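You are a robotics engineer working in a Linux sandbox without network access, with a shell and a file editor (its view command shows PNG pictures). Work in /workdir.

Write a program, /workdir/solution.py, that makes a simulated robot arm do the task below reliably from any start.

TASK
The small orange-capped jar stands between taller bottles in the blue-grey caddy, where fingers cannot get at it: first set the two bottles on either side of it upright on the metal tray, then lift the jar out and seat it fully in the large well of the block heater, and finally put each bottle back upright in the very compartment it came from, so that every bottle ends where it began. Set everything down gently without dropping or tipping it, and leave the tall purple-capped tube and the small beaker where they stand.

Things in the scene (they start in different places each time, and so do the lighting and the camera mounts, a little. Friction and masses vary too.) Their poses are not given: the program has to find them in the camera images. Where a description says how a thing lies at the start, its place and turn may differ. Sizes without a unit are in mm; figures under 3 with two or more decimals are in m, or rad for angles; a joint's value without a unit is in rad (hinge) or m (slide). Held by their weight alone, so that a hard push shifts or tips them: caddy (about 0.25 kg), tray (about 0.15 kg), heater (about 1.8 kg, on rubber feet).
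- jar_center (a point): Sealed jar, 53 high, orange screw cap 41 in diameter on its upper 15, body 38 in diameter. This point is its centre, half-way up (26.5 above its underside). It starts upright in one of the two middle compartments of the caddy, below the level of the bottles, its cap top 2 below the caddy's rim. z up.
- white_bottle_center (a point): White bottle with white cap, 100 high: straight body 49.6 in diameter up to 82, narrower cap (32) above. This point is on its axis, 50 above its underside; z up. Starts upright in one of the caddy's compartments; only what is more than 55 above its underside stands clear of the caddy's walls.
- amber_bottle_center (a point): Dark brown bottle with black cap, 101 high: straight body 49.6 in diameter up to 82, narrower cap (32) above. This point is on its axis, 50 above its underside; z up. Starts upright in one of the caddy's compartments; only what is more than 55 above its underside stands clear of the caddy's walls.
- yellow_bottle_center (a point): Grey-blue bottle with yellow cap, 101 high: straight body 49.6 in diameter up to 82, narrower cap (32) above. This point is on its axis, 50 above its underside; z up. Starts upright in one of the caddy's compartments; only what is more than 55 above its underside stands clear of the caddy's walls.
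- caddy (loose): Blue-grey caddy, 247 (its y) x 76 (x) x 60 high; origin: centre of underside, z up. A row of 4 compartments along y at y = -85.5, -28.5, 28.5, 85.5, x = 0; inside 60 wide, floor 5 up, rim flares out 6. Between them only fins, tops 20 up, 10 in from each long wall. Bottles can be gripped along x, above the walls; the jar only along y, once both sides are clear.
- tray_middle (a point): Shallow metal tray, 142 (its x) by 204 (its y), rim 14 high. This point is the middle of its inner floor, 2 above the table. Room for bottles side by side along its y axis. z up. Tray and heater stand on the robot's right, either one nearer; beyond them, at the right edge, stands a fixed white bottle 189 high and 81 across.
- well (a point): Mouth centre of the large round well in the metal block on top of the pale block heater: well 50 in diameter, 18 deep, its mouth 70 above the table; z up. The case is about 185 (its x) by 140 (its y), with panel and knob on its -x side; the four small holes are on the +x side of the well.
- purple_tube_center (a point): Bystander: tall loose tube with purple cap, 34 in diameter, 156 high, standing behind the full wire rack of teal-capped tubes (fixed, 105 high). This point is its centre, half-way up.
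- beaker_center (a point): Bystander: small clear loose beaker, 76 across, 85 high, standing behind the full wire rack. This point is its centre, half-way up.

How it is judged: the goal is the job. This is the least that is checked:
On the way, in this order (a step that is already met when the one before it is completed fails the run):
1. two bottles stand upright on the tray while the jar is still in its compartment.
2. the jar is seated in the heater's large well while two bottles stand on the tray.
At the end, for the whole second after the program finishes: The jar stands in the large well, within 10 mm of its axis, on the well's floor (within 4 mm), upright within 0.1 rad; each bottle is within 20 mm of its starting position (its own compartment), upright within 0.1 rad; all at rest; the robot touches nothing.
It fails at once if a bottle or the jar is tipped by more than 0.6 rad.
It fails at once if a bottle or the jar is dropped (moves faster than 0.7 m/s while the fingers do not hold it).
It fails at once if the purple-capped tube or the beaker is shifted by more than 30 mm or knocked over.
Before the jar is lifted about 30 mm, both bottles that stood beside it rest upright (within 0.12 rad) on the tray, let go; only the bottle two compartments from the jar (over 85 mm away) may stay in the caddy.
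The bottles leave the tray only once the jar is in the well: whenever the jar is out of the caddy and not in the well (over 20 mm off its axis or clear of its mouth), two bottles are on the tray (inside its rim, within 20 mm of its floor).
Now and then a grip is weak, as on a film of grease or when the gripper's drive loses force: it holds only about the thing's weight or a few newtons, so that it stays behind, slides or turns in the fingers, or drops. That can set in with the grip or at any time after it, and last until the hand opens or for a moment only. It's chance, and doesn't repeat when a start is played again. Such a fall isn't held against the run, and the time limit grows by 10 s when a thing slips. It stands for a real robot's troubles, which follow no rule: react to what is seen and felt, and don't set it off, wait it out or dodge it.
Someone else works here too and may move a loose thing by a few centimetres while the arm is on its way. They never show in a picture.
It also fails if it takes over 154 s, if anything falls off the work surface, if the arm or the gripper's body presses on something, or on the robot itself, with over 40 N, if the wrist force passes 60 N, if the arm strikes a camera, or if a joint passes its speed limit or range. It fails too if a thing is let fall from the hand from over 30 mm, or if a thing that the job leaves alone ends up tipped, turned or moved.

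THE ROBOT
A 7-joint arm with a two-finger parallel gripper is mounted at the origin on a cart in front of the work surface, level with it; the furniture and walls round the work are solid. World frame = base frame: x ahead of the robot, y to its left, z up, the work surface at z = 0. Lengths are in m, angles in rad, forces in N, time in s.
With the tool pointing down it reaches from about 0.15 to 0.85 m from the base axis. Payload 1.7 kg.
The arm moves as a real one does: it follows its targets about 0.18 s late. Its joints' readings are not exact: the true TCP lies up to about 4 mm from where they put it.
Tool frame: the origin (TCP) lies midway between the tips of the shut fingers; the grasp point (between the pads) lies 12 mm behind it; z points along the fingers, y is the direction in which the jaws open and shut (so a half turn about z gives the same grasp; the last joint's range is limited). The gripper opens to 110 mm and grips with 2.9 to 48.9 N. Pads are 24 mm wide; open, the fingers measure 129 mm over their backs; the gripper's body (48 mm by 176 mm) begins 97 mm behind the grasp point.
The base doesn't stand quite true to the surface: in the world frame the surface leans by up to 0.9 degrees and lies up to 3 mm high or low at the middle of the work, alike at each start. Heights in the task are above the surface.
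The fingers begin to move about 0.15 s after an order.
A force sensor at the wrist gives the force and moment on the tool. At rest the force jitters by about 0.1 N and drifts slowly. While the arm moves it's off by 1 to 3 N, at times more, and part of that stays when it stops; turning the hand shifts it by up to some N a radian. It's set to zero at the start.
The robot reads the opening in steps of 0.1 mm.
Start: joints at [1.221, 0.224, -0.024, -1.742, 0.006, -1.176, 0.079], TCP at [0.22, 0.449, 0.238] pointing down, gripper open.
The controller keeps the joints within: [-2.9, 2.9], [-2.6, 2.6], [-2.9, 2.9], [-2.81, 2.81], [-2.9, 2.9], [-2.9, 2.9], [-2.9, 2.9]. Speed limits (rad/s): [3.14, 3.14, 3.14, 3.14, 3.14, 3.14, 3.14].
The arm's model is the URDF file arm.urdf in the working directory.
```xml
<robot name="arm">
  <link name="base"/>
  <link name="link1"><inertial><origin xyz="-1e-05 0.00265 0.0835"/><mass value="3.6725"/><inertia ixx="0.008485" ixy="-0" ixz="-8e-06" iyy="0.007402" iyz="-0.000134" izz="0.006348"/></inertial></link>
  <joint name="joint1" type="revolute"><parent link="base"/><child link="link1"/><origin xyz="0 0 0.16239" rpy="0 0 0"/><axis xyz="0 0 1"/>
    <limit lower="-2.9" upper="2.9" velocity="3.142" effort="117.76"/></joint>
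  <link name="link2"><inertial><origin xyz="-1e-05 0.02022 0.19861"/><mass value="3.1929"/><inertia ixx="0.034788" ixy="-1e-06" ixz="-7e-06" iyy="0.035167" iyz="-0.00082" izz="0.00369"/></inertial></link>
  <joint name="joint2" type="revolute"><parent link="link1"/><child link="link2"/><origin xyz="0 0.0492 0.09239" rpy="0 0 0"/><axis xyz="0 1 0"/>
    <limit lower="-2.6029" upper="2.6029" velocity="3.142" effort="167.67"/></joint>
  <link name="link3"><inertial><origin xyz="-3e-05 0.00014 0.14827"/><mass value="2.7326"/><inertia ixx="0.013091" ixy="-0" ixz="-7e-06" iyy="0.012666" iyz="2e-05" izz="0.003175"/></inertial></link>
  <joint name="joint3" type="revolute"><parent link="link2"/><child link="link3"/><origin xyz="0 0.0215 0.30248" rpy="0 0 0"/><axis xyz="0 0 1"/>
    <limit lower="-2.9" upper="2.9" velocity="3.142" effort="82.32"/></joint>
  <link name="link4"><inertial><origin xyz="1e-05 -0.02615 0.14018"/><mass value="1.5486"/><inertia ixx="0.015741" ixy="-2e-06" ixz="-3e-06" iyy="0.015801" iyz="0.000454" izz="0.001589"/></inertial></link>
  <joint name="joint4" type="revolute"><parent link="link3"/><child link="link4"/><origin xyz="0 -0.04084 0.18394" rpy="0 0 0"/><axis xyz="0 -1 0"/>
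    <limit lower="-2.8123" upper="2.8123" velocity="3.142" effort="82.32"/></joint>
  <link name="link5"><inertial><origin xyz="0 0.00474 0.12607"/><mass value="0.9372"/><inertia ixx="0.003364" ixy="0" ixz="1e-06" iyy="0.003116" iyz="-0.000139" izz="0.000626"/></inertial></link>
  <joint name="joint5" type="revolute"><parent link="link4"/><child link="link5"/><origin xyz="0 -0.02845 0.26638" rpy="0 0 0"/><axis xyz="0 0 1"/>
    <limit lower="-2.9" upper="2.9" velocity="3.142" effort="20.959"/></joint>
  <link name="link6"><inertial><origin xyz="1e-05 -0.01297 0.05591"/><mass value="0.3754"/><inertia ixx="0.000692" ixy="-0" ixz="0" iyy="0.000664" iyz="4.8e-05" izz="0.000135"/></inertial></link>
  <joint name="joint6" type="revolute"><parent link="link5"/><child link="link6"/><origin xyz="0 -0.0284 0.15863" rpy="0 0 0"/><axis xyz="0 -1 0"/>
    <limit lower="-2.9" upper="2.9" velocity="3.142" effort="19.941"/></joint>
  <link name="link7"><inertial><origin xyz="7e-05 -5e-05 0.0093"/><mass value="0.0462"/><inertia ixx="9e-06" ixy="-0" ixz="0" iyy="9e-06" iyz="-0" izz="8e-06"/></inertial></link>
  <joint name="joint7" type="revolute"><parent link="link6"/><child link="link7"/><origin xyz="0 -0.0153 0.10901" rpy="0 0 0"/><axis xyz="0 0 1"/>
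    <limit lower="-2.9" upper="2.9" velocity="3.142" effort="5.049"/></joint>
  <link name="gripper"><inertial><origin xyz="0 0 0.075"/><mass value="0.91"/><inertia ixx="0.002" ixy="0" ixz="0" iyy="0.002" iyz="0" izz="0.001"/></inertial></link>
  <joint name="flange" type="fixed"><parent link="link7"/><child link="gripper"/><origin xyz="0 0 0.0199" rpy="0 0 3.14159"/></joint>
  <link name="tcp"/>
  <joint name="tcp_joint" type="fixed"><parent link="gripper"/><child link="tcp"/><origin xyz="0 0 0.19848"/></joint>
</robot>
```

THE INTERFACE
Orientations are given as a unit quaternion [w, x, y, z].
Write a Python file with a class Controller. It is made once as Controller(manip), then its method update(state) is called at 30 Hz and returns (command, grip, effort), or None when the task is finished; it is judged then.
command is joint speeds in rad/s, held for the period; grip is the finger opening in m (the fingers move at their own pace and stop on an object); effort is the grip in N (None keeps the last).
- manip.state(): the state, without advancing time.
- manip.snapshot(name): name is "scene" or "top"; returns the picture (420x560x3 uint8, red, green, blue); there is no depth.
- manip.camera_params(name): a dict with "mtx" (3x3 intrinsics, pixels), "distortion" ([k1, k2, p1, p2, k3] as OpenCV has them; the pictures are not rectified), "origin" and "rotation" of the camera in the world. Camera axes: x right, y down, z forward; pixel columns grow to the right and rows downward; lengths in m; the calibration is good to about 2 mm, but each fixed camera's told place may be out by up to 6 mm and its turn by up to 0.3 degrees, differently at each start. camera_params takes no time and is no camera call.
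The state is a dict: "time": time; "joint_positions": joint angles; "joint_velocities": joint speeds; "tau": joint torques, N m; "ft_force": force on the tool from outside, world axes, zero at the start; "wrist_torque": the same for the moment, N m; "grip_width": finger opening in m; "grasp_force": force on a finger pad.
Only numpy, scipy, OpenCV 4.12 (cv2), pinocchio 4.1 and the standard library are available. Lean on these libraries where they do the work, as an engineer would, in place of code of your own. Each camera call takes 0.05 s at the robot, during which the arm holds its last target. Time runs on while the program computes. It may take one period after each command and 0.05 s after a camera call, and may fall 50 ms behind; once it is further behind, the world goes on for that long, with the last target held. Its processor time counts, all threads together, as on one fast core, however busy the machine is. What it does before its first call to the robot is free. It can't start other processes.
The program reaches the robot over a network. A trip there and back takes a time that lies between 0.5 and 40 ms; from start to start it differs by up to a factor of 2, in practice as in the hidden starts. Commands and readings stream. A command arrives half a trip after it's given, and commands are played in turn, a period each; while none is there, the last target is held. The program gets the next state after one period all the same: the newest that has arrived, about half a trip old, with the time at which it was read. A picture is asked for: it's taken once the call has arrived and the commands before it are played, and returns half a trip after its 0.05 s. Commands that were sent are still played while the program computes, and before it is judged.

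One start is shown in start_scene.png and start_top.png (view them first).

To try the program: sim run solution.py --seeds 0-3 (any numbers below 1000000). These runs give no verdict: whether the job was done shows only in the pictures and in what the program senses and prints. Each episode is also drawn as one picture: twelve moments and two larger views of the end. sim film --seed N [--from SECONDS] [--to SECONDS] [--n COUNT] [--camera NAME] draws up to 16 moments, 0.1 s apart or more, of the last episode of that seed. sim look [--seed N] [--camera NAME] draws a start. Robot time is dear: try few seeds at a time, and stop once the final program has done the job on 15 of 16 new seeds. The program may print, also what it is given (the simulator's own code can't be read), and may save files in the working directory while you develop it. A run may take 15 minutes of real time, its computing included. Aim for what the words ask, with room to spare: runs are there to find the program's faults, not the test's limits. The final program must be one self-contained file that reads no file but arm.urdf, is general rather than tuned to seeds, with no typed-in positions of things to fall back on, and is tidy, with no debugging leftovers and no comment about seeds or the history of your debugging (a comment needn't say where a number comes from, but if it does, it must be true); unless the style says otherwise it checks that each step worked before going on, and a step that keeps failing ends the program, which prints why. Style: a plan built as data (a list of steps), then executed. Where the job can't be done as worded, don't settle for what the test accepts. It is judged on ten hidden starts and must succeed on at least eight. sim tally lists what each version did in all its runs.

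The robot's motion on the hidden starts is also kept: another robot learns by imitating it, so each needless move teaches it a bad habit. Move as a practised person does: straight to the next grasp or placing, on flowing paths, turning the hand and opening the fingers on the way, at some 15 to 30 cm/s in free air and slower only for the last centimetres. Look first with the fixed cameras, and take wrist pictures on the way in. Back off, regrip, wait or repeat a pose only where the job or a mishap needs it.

View /workdir/start_scene.png

View /workdir/start_top.png

```bash
cd /workdir; ls -la; cat arm.urdf | head -5; sim --help; sim run --help; sim look --help; sim film --help; nproc; python3 -V; python3 -c "import cv2, pinocchio, scipy; print(cv2.__version__)"; pip list 2>/dev/null
```

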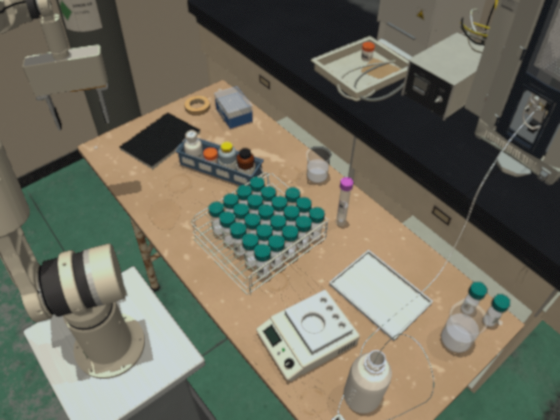

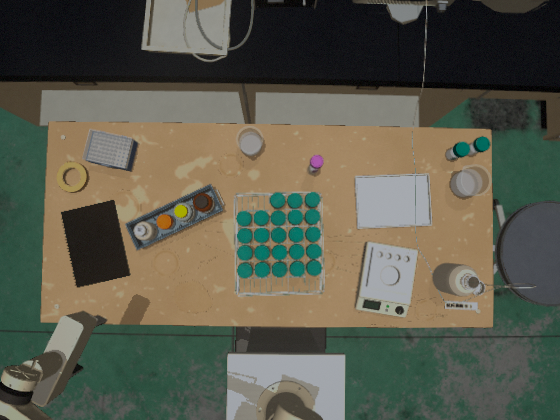

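```text
total 632
drwxr-xr-x  3 agent agent   4096 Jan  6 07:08 .
drwxr-xr-x 23 root  root    4096 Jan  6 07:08 ..
-rw-r--r--  1 agent agent   3458 Jan  1  1970 arm.urdf
drwxr-xr-x  2 agent agent   4096 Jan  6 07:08 pics
-rw-r--r--  1 agent agent 288636 Jan  1  1970 start_scene.png
-rw-r--r--  1 agent agent 336803 Jan  1  1970 start_top.png
<robot name="arm">
  <link name="base"/>
  <link name="link1"><inertial><origin xyz="-1e-05 0.00265 0.0835"/><mass value="3.6725"/><inertia ixx="0.008485" ixy="-0" ixz="-8e-06" iyy="0.007402" iyz="-0.000134" izz="0.006348"/></inertial></link>
  <joint name="joint1" type="revolute"><parent link="base"/><child link="link1"/><origin xyz="0 0 0.16239" rpy="0 0 0"/><axis xyz="0 0 1"/>
    <limit lower="-2.9" upper="2.9" velocity="3.142" effort="117.76"/></joint>
usage: sim [-h] {run,look,film,tally} ...

positional arguments:
  {run,look,film,tally}

options:
  -h, --help            show this help message and exit
usage: sim run [-h] [--seeds SEEDS] [--film] program

positional arguments:
  program

options:
  -h, --help     show this help message and exit
  --seeds SEEDS
  --film
usage: sim look [-h] [--seed SEED] [--camera CAMERA]

options:
  -h, --help       show this help message and exit
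  --seed SEED
  --camera CAMERA
usage: sim film [-h] [--seed SEED] [--from START] [--to STOP] [--n N]
                [--camera CAMERA]

options:
  -h, --help       show this help message and exit
  --seed SEED
  --from START
  --to STOP
  --n N
  --camera CAMERA
4
Python 3.13.15
4.12.0
```

```bash
cd /workdir; sim look --seed 1; sim look --seed 2 --camera top; ls -la pics; sim tally
```

```text
picture: /workdir/pics/look_1.png
picture: /workdir/pics/look_2.png
total 624
drwxr-xr-x 2 agent agent   4096 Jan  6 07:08 .
drwxr-xr-x 3 agent agent   4096 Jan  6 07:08 ..
-rw-r--r-- 1 agent agent 287359 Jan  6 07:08 look_1.png
-rw-r--r-- 1 agent agent 339055 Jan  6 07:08 look_2.png
no runs yet
```

```bash
cd /workdir; mkdir -p dev; for s in $(seq 0 23); do for c in top scene; do sim look --seed $s --camera $c >/dev/null; cp pics/look_$s.png dev/${c}_$s.png; done; done
python3 -c "
import cv2,numpy as np
for c in ['top','scene']:
    ims=[cv2.imread(f'dev/{c}_{s}.png') for s in range(12)]
    print(ims[0].shape)
    cv2.imwrite(f'dev/m_{c}.png',np.vstack([np.hstack(ims[i*3:i*3+3]) for i in range(4)]))
"
```

View /workdir/dev/m_top.png

View /workdir/dev/m_scene.png

```text
cp: cannot stat 'pics/look_0.png': No such file or directory
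cp: cannot stat 'pics/look_0.png': No such file or directory
[ WARN:0@0.008] global loadsave.cpp:275 findDecoder imread_('dev/top_0.png'): can't open/read file: check file path/integrity
Traceback (most recent call last):
  File "<string>", line 5, in <module>
    print(ims[0].shape)
          ^^^^^^^^^^^^
AttributeError: 'NoneType' object has no attribute 'shape'
```

```text
The path /workdir/dev/m_top.png does not exist. Please provide a valid path.
```

```text
The path /workdir/dev/m_scene.png does not exist. Please provide a valid path.
```

```bash
cd /workdir; sim look --seed 0 --camera top; ls pics
python3 -c "
import cv2,numpy as np
for c in ['top','scene']:
    ims=[cv2.imread(f'dev/{c}_{s}.png') for s in range(1,13)]
    print(ims[0].shape)
    cv2.imwrite(f'dev/m_{c}.png',np.vstack([np.hstack(ims[i*3:i*3+3]) for i in range(4)]))
"
```

View /workdir/dev/m_top.png

View /workdir/dev/m_scene.png

```text
picture: /workdir/pics/look_51.png
look_1.png
look_10.png
look_11.png
look_12.png
look_13.png
look_14.png
look_15.png
look_16.png
look_17.png
look_18.png
look_19.png
look_2.png
look_20.png
look_21.png
look_22.png
look_23.png
look_24.png
look_25.png
look_26.png
look_27.png
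look_28.png
look_29.png
look_3.png
look_30.png
look_31.png
look_32.png
look_33.png
look_34.png
look_35.png
look_36.png
look_37.png
look_38.png
look_39.png
look_4.png
look_40.png
look_41.png
look_42.png
look_43.png
look_44.png
look_45.png
look_46.png
look_47.png
look_48.png
look_49.png
look_5.png
look_50.png
look_51.png
look_6.png
look_7.png
look_8.png
look_9.png
(420, 560, 3)
(420, 560, 3)
```

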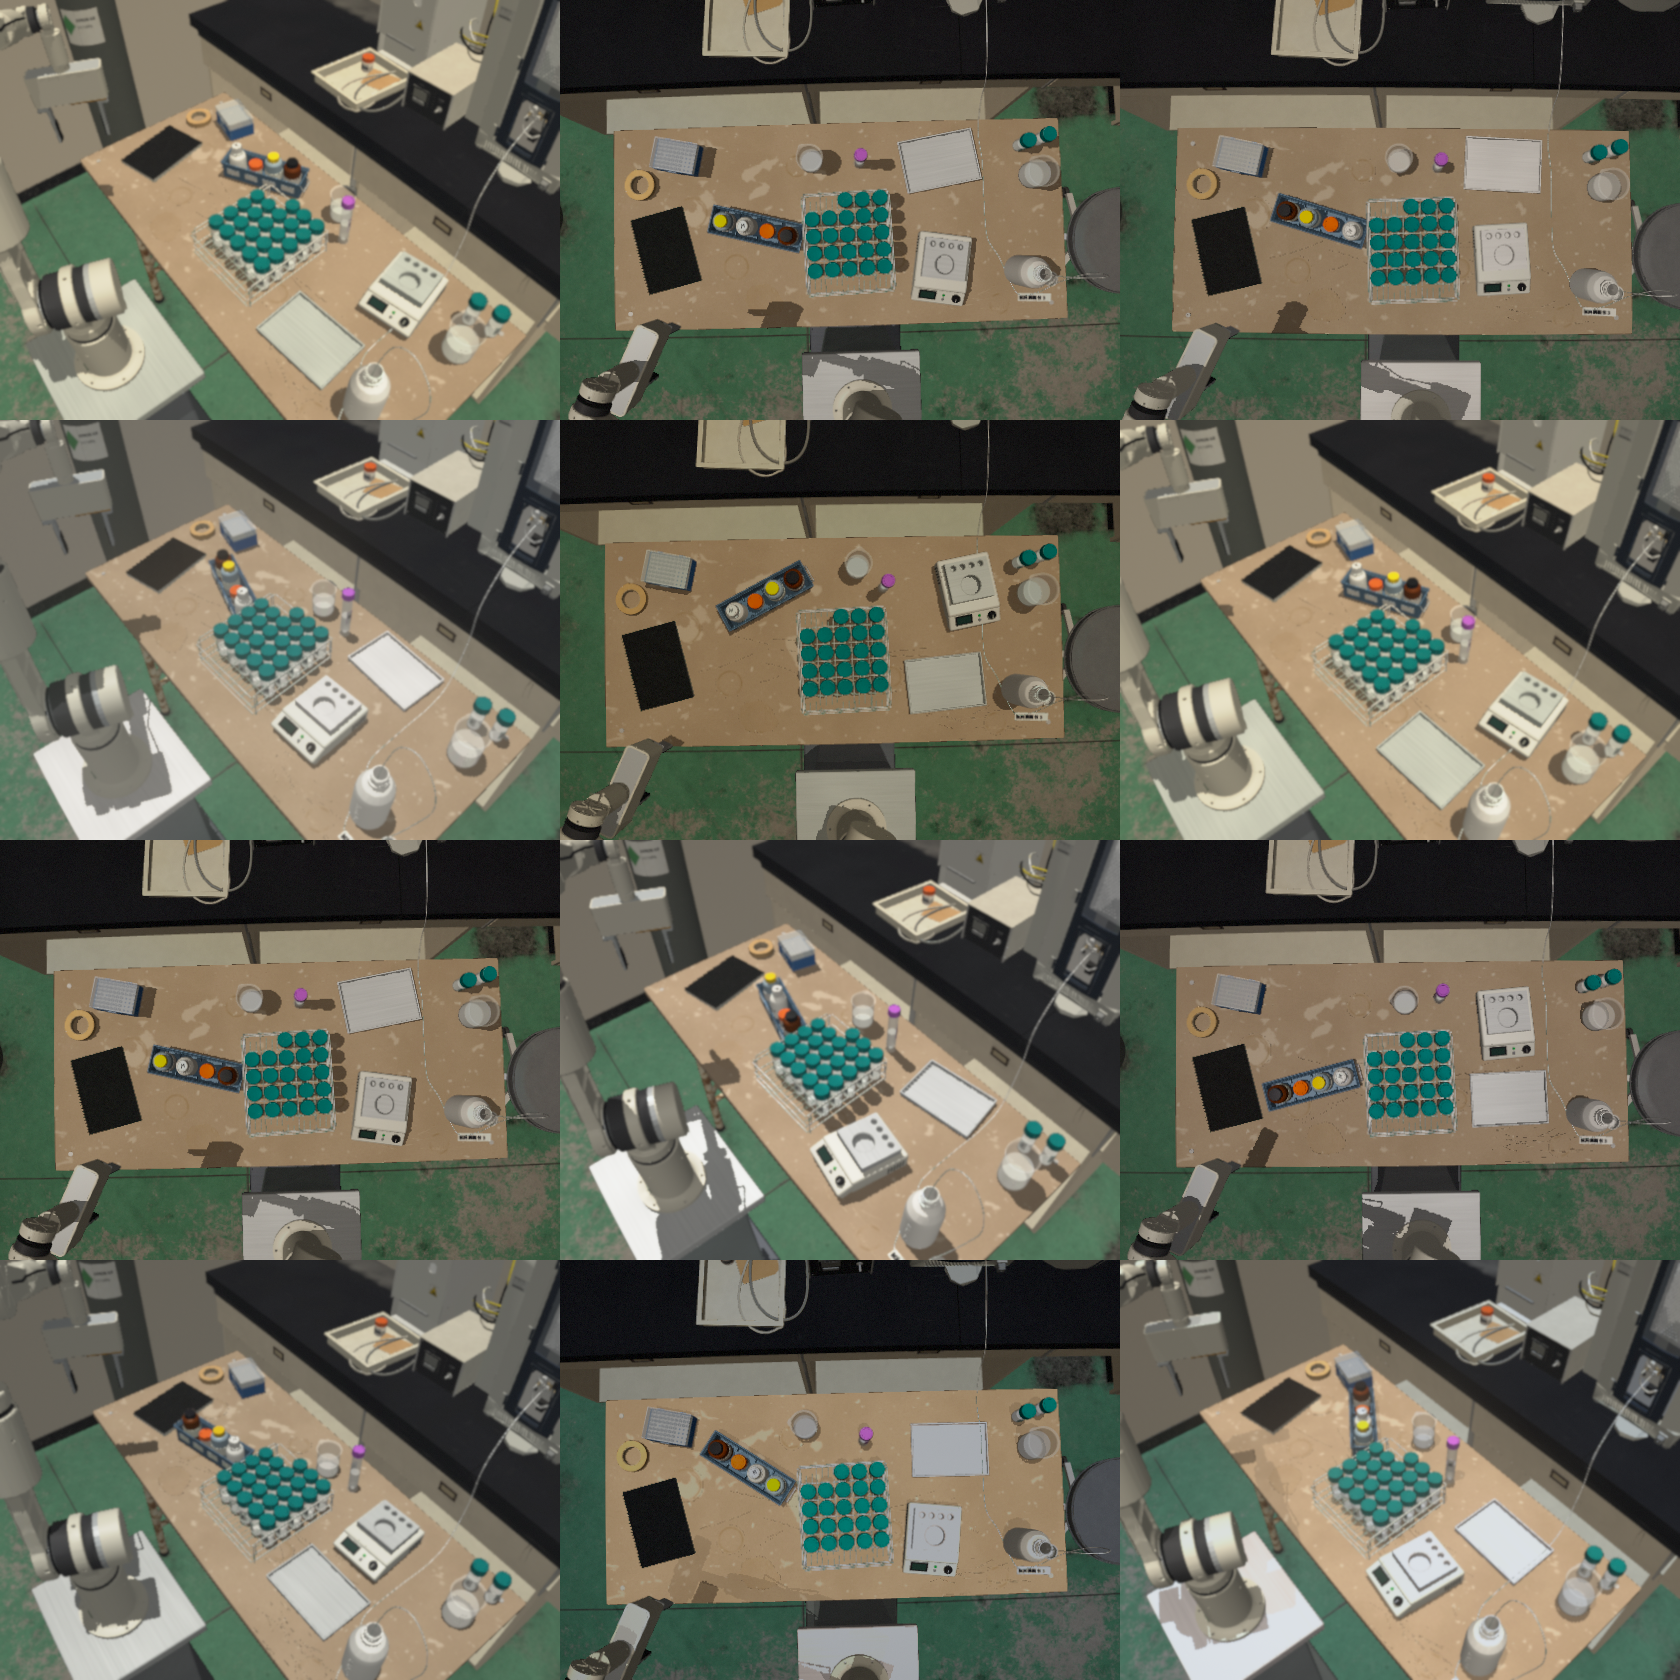

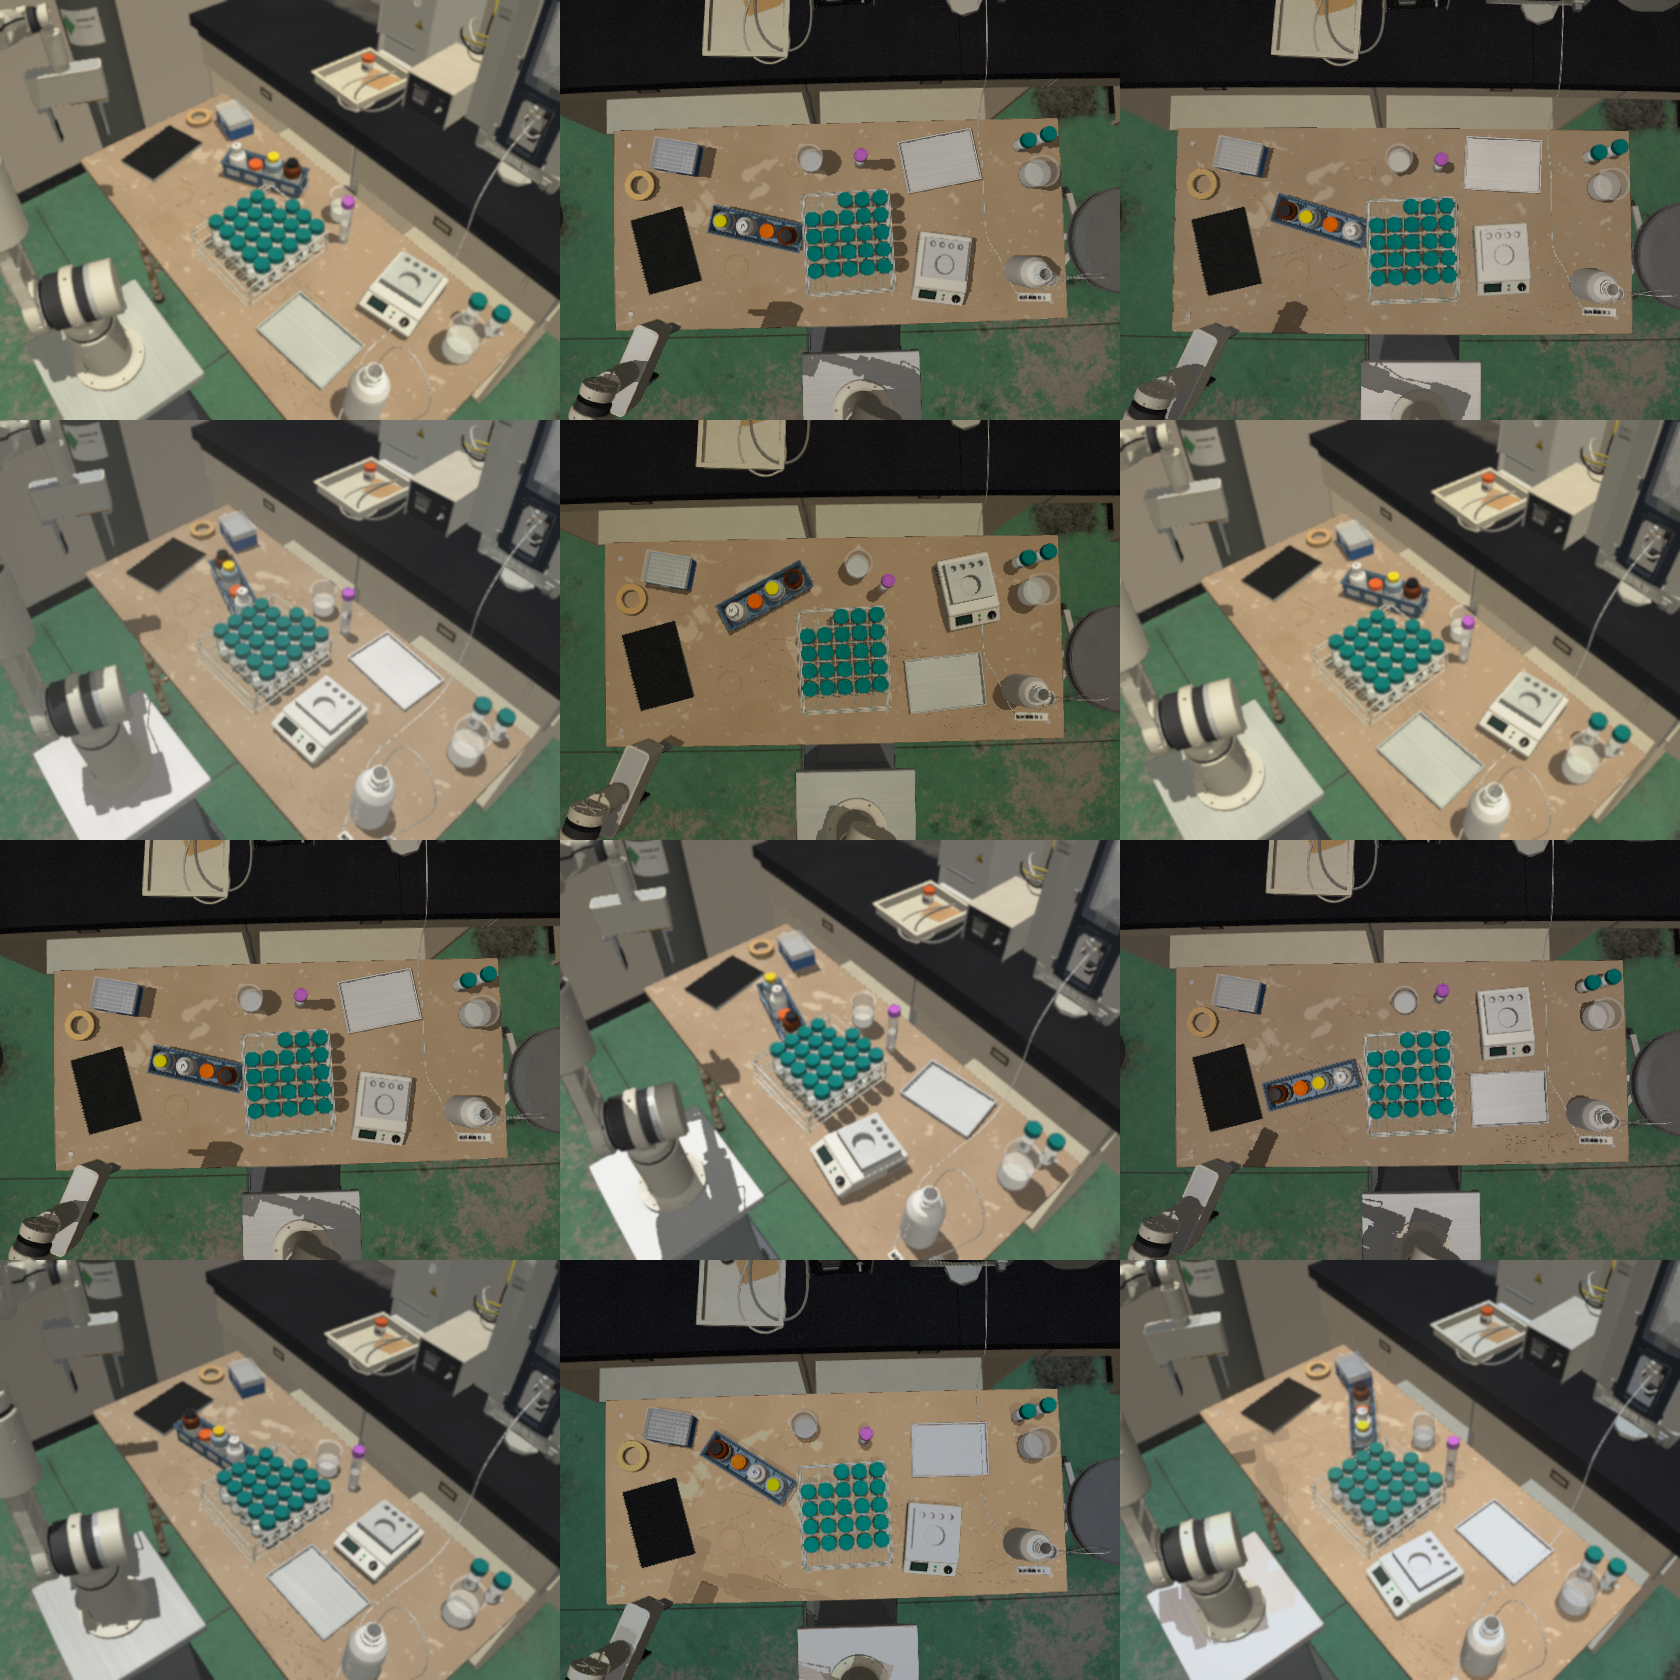

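```bash
cd /workdir; rm dev/*.png; mkdir -p dev/cap; cat > dev/capture.py <<'E'
import numpy as np, pickle, os, time
class Controller:
    def __init__(s, m):
        s.m=m
    def update(s, st):
        d={'state':st}
        for c in ('top','scene'):
            d[c]=[s.m.snapshot(c) for _ in range(2)]
            d[c+'_p']=s.m.camera_params(c)
        print(st, s.m.state()['time']); print(d['top_p'],d['scene_p'])
        n=len(os.listdir('/workdir/dev/cap'))
        pickle.dump(d,open('/workdir/dev/cap/%d_%d.pkl'%(time.time()*1000,os.getpid()),'wb'))
        return None
E
time sim run dev/capture.py --seeds 0-1; ls dev/cap
```

```text
seed 0: ran (1.62 s)
  peaks (forces smoothed over 0.04 s; joint_speed as a share of its limit): {'wrist_N': 0.02, 'joint_speed': 0.0}
  printed:
    {'time': 0.0, 'joint_positions': array([ 1.22066646,  0.22425547, -0.02380392, -1.74244097,  0.0058005 ,
           -1.17583652,  0.07925425]), 'joint_velocities': array([-1.05519725e-03, -4.67865520e-04, -5.19120813e-04,  1.90161178e-04,
            6.32794952e-04,  2.56136188e-04,  5.01821812e-05]), 'tau': array([ 1.02575144e-01, -1.84778119e+01, -6.57630166e-01,  1.17762950e+01,
           -4.59680439e-01,  1.92408214e-02,  9.54735557e-03]), 'ft_force': array([0., 0., 0.]), 'wrist_torque': array([-0.00164468, -0.00106384, -0.00247385]), 'grasp_force': 0.0, 'grip_width': 0.110313} 0.3083
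    {'mtx': array([[519.62391019,   0.        , 280.19765095],
           [  0.        , 519.62391019, 211.20042398],
           [  0.        ,   0.        ,   1.        ]]), 'distortion': array([-0.07629225,  0.        ,  0.        ,  0.        ,  0.        ]), 'origin': array([0.4675402 , 0.0638722 , 1.38743748]), 'rotation': array([-0.02007207,  0.70776614, -0.70577069,  0.0234936 ])} {'mtx': array([[508.49287997,   0.        , 286.50007922],
           [  0.        , 508.49287997, 206.60179334],
           [  0.        ,   0.        ,   1.        ]]), 'distortion': array([-0.13157985,  0.        ,  0.        ,  0.        ,  0.        ]), 'origin': array([-0.02434983, -0.65193899,  1.04541663]), 'rotation': array([-0.33893999,  0.87710691, -0.32055895,  0.11421524])}
seed 1: ran (1.63 s)
  peaks (forces smoothed over 0.04 s; joint_speed as a share of its limit): {'wrist_N': 0.02, 'joint_speed': 0.0}
  printed:
    {'time': 0.0, 'joint_positions': array([ 1.22070124,  0.22428734, -0.02385242, -1.74247558,  0.00581033,
           -1.17574453,  0.07918551]), 'joint_velocities': array([-0.00093247, -0.00015617,  0.00108215,  0.00091623,  0.00073815,
           -0.00038094,  0.00029064]), 'tau': array([ 1.03965623e-01, -1.84674654e+01, -6.52656232e-01,  1.17886114e+01,
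           -4.50463919e-01,  2.32145975e-02,  9.38535739e-03]), 'ft_force': array([0., 0., 0.]), 'wrist_torque': array([ 0.00244122, -0.00558541,  0.0016525 ]), 'grasp_force': 0.0, 'grip_width': 0.110313} 0.3167
    {'mtx': array([[519.62391019,   0.        , 280.19765095],
           [  0.        , 519.62391019, 211.20042398],
           [  0.        ,   0.        ,   1.        ]]), 'distortion': array([-0.07629225,  0.        ,  0.        ,  0.        ,  0.        ]), 'origin': array([0.467341  , 0.05316627, 1.3829893 ]), 'rotation': array([ 0.00972968, -0.70016309,  0.7137255 , -0.01651956])} {'mtx': array([[508.49287997,   0.        , 286.50007922],
           [  0.        , 508.49287997, 206.60179334],
           [  0.        ,   0.        ,   1.        ]]), 'distortion': array([-0.13157985,  0.        ,  0.        ,  0.        ,  0.        ]), 'origin': array([-0.00819348, -0.63354494,  1.04811155]), 'rotation': array([-0.33979806,  0.87832522, -0.31287871,  0.12324366])}
2 run
1799219518379_1461.pkl
1799219519369_1462.pkl

real	0m4.608s
user	0m0.026s
sys	0m0.004s
```

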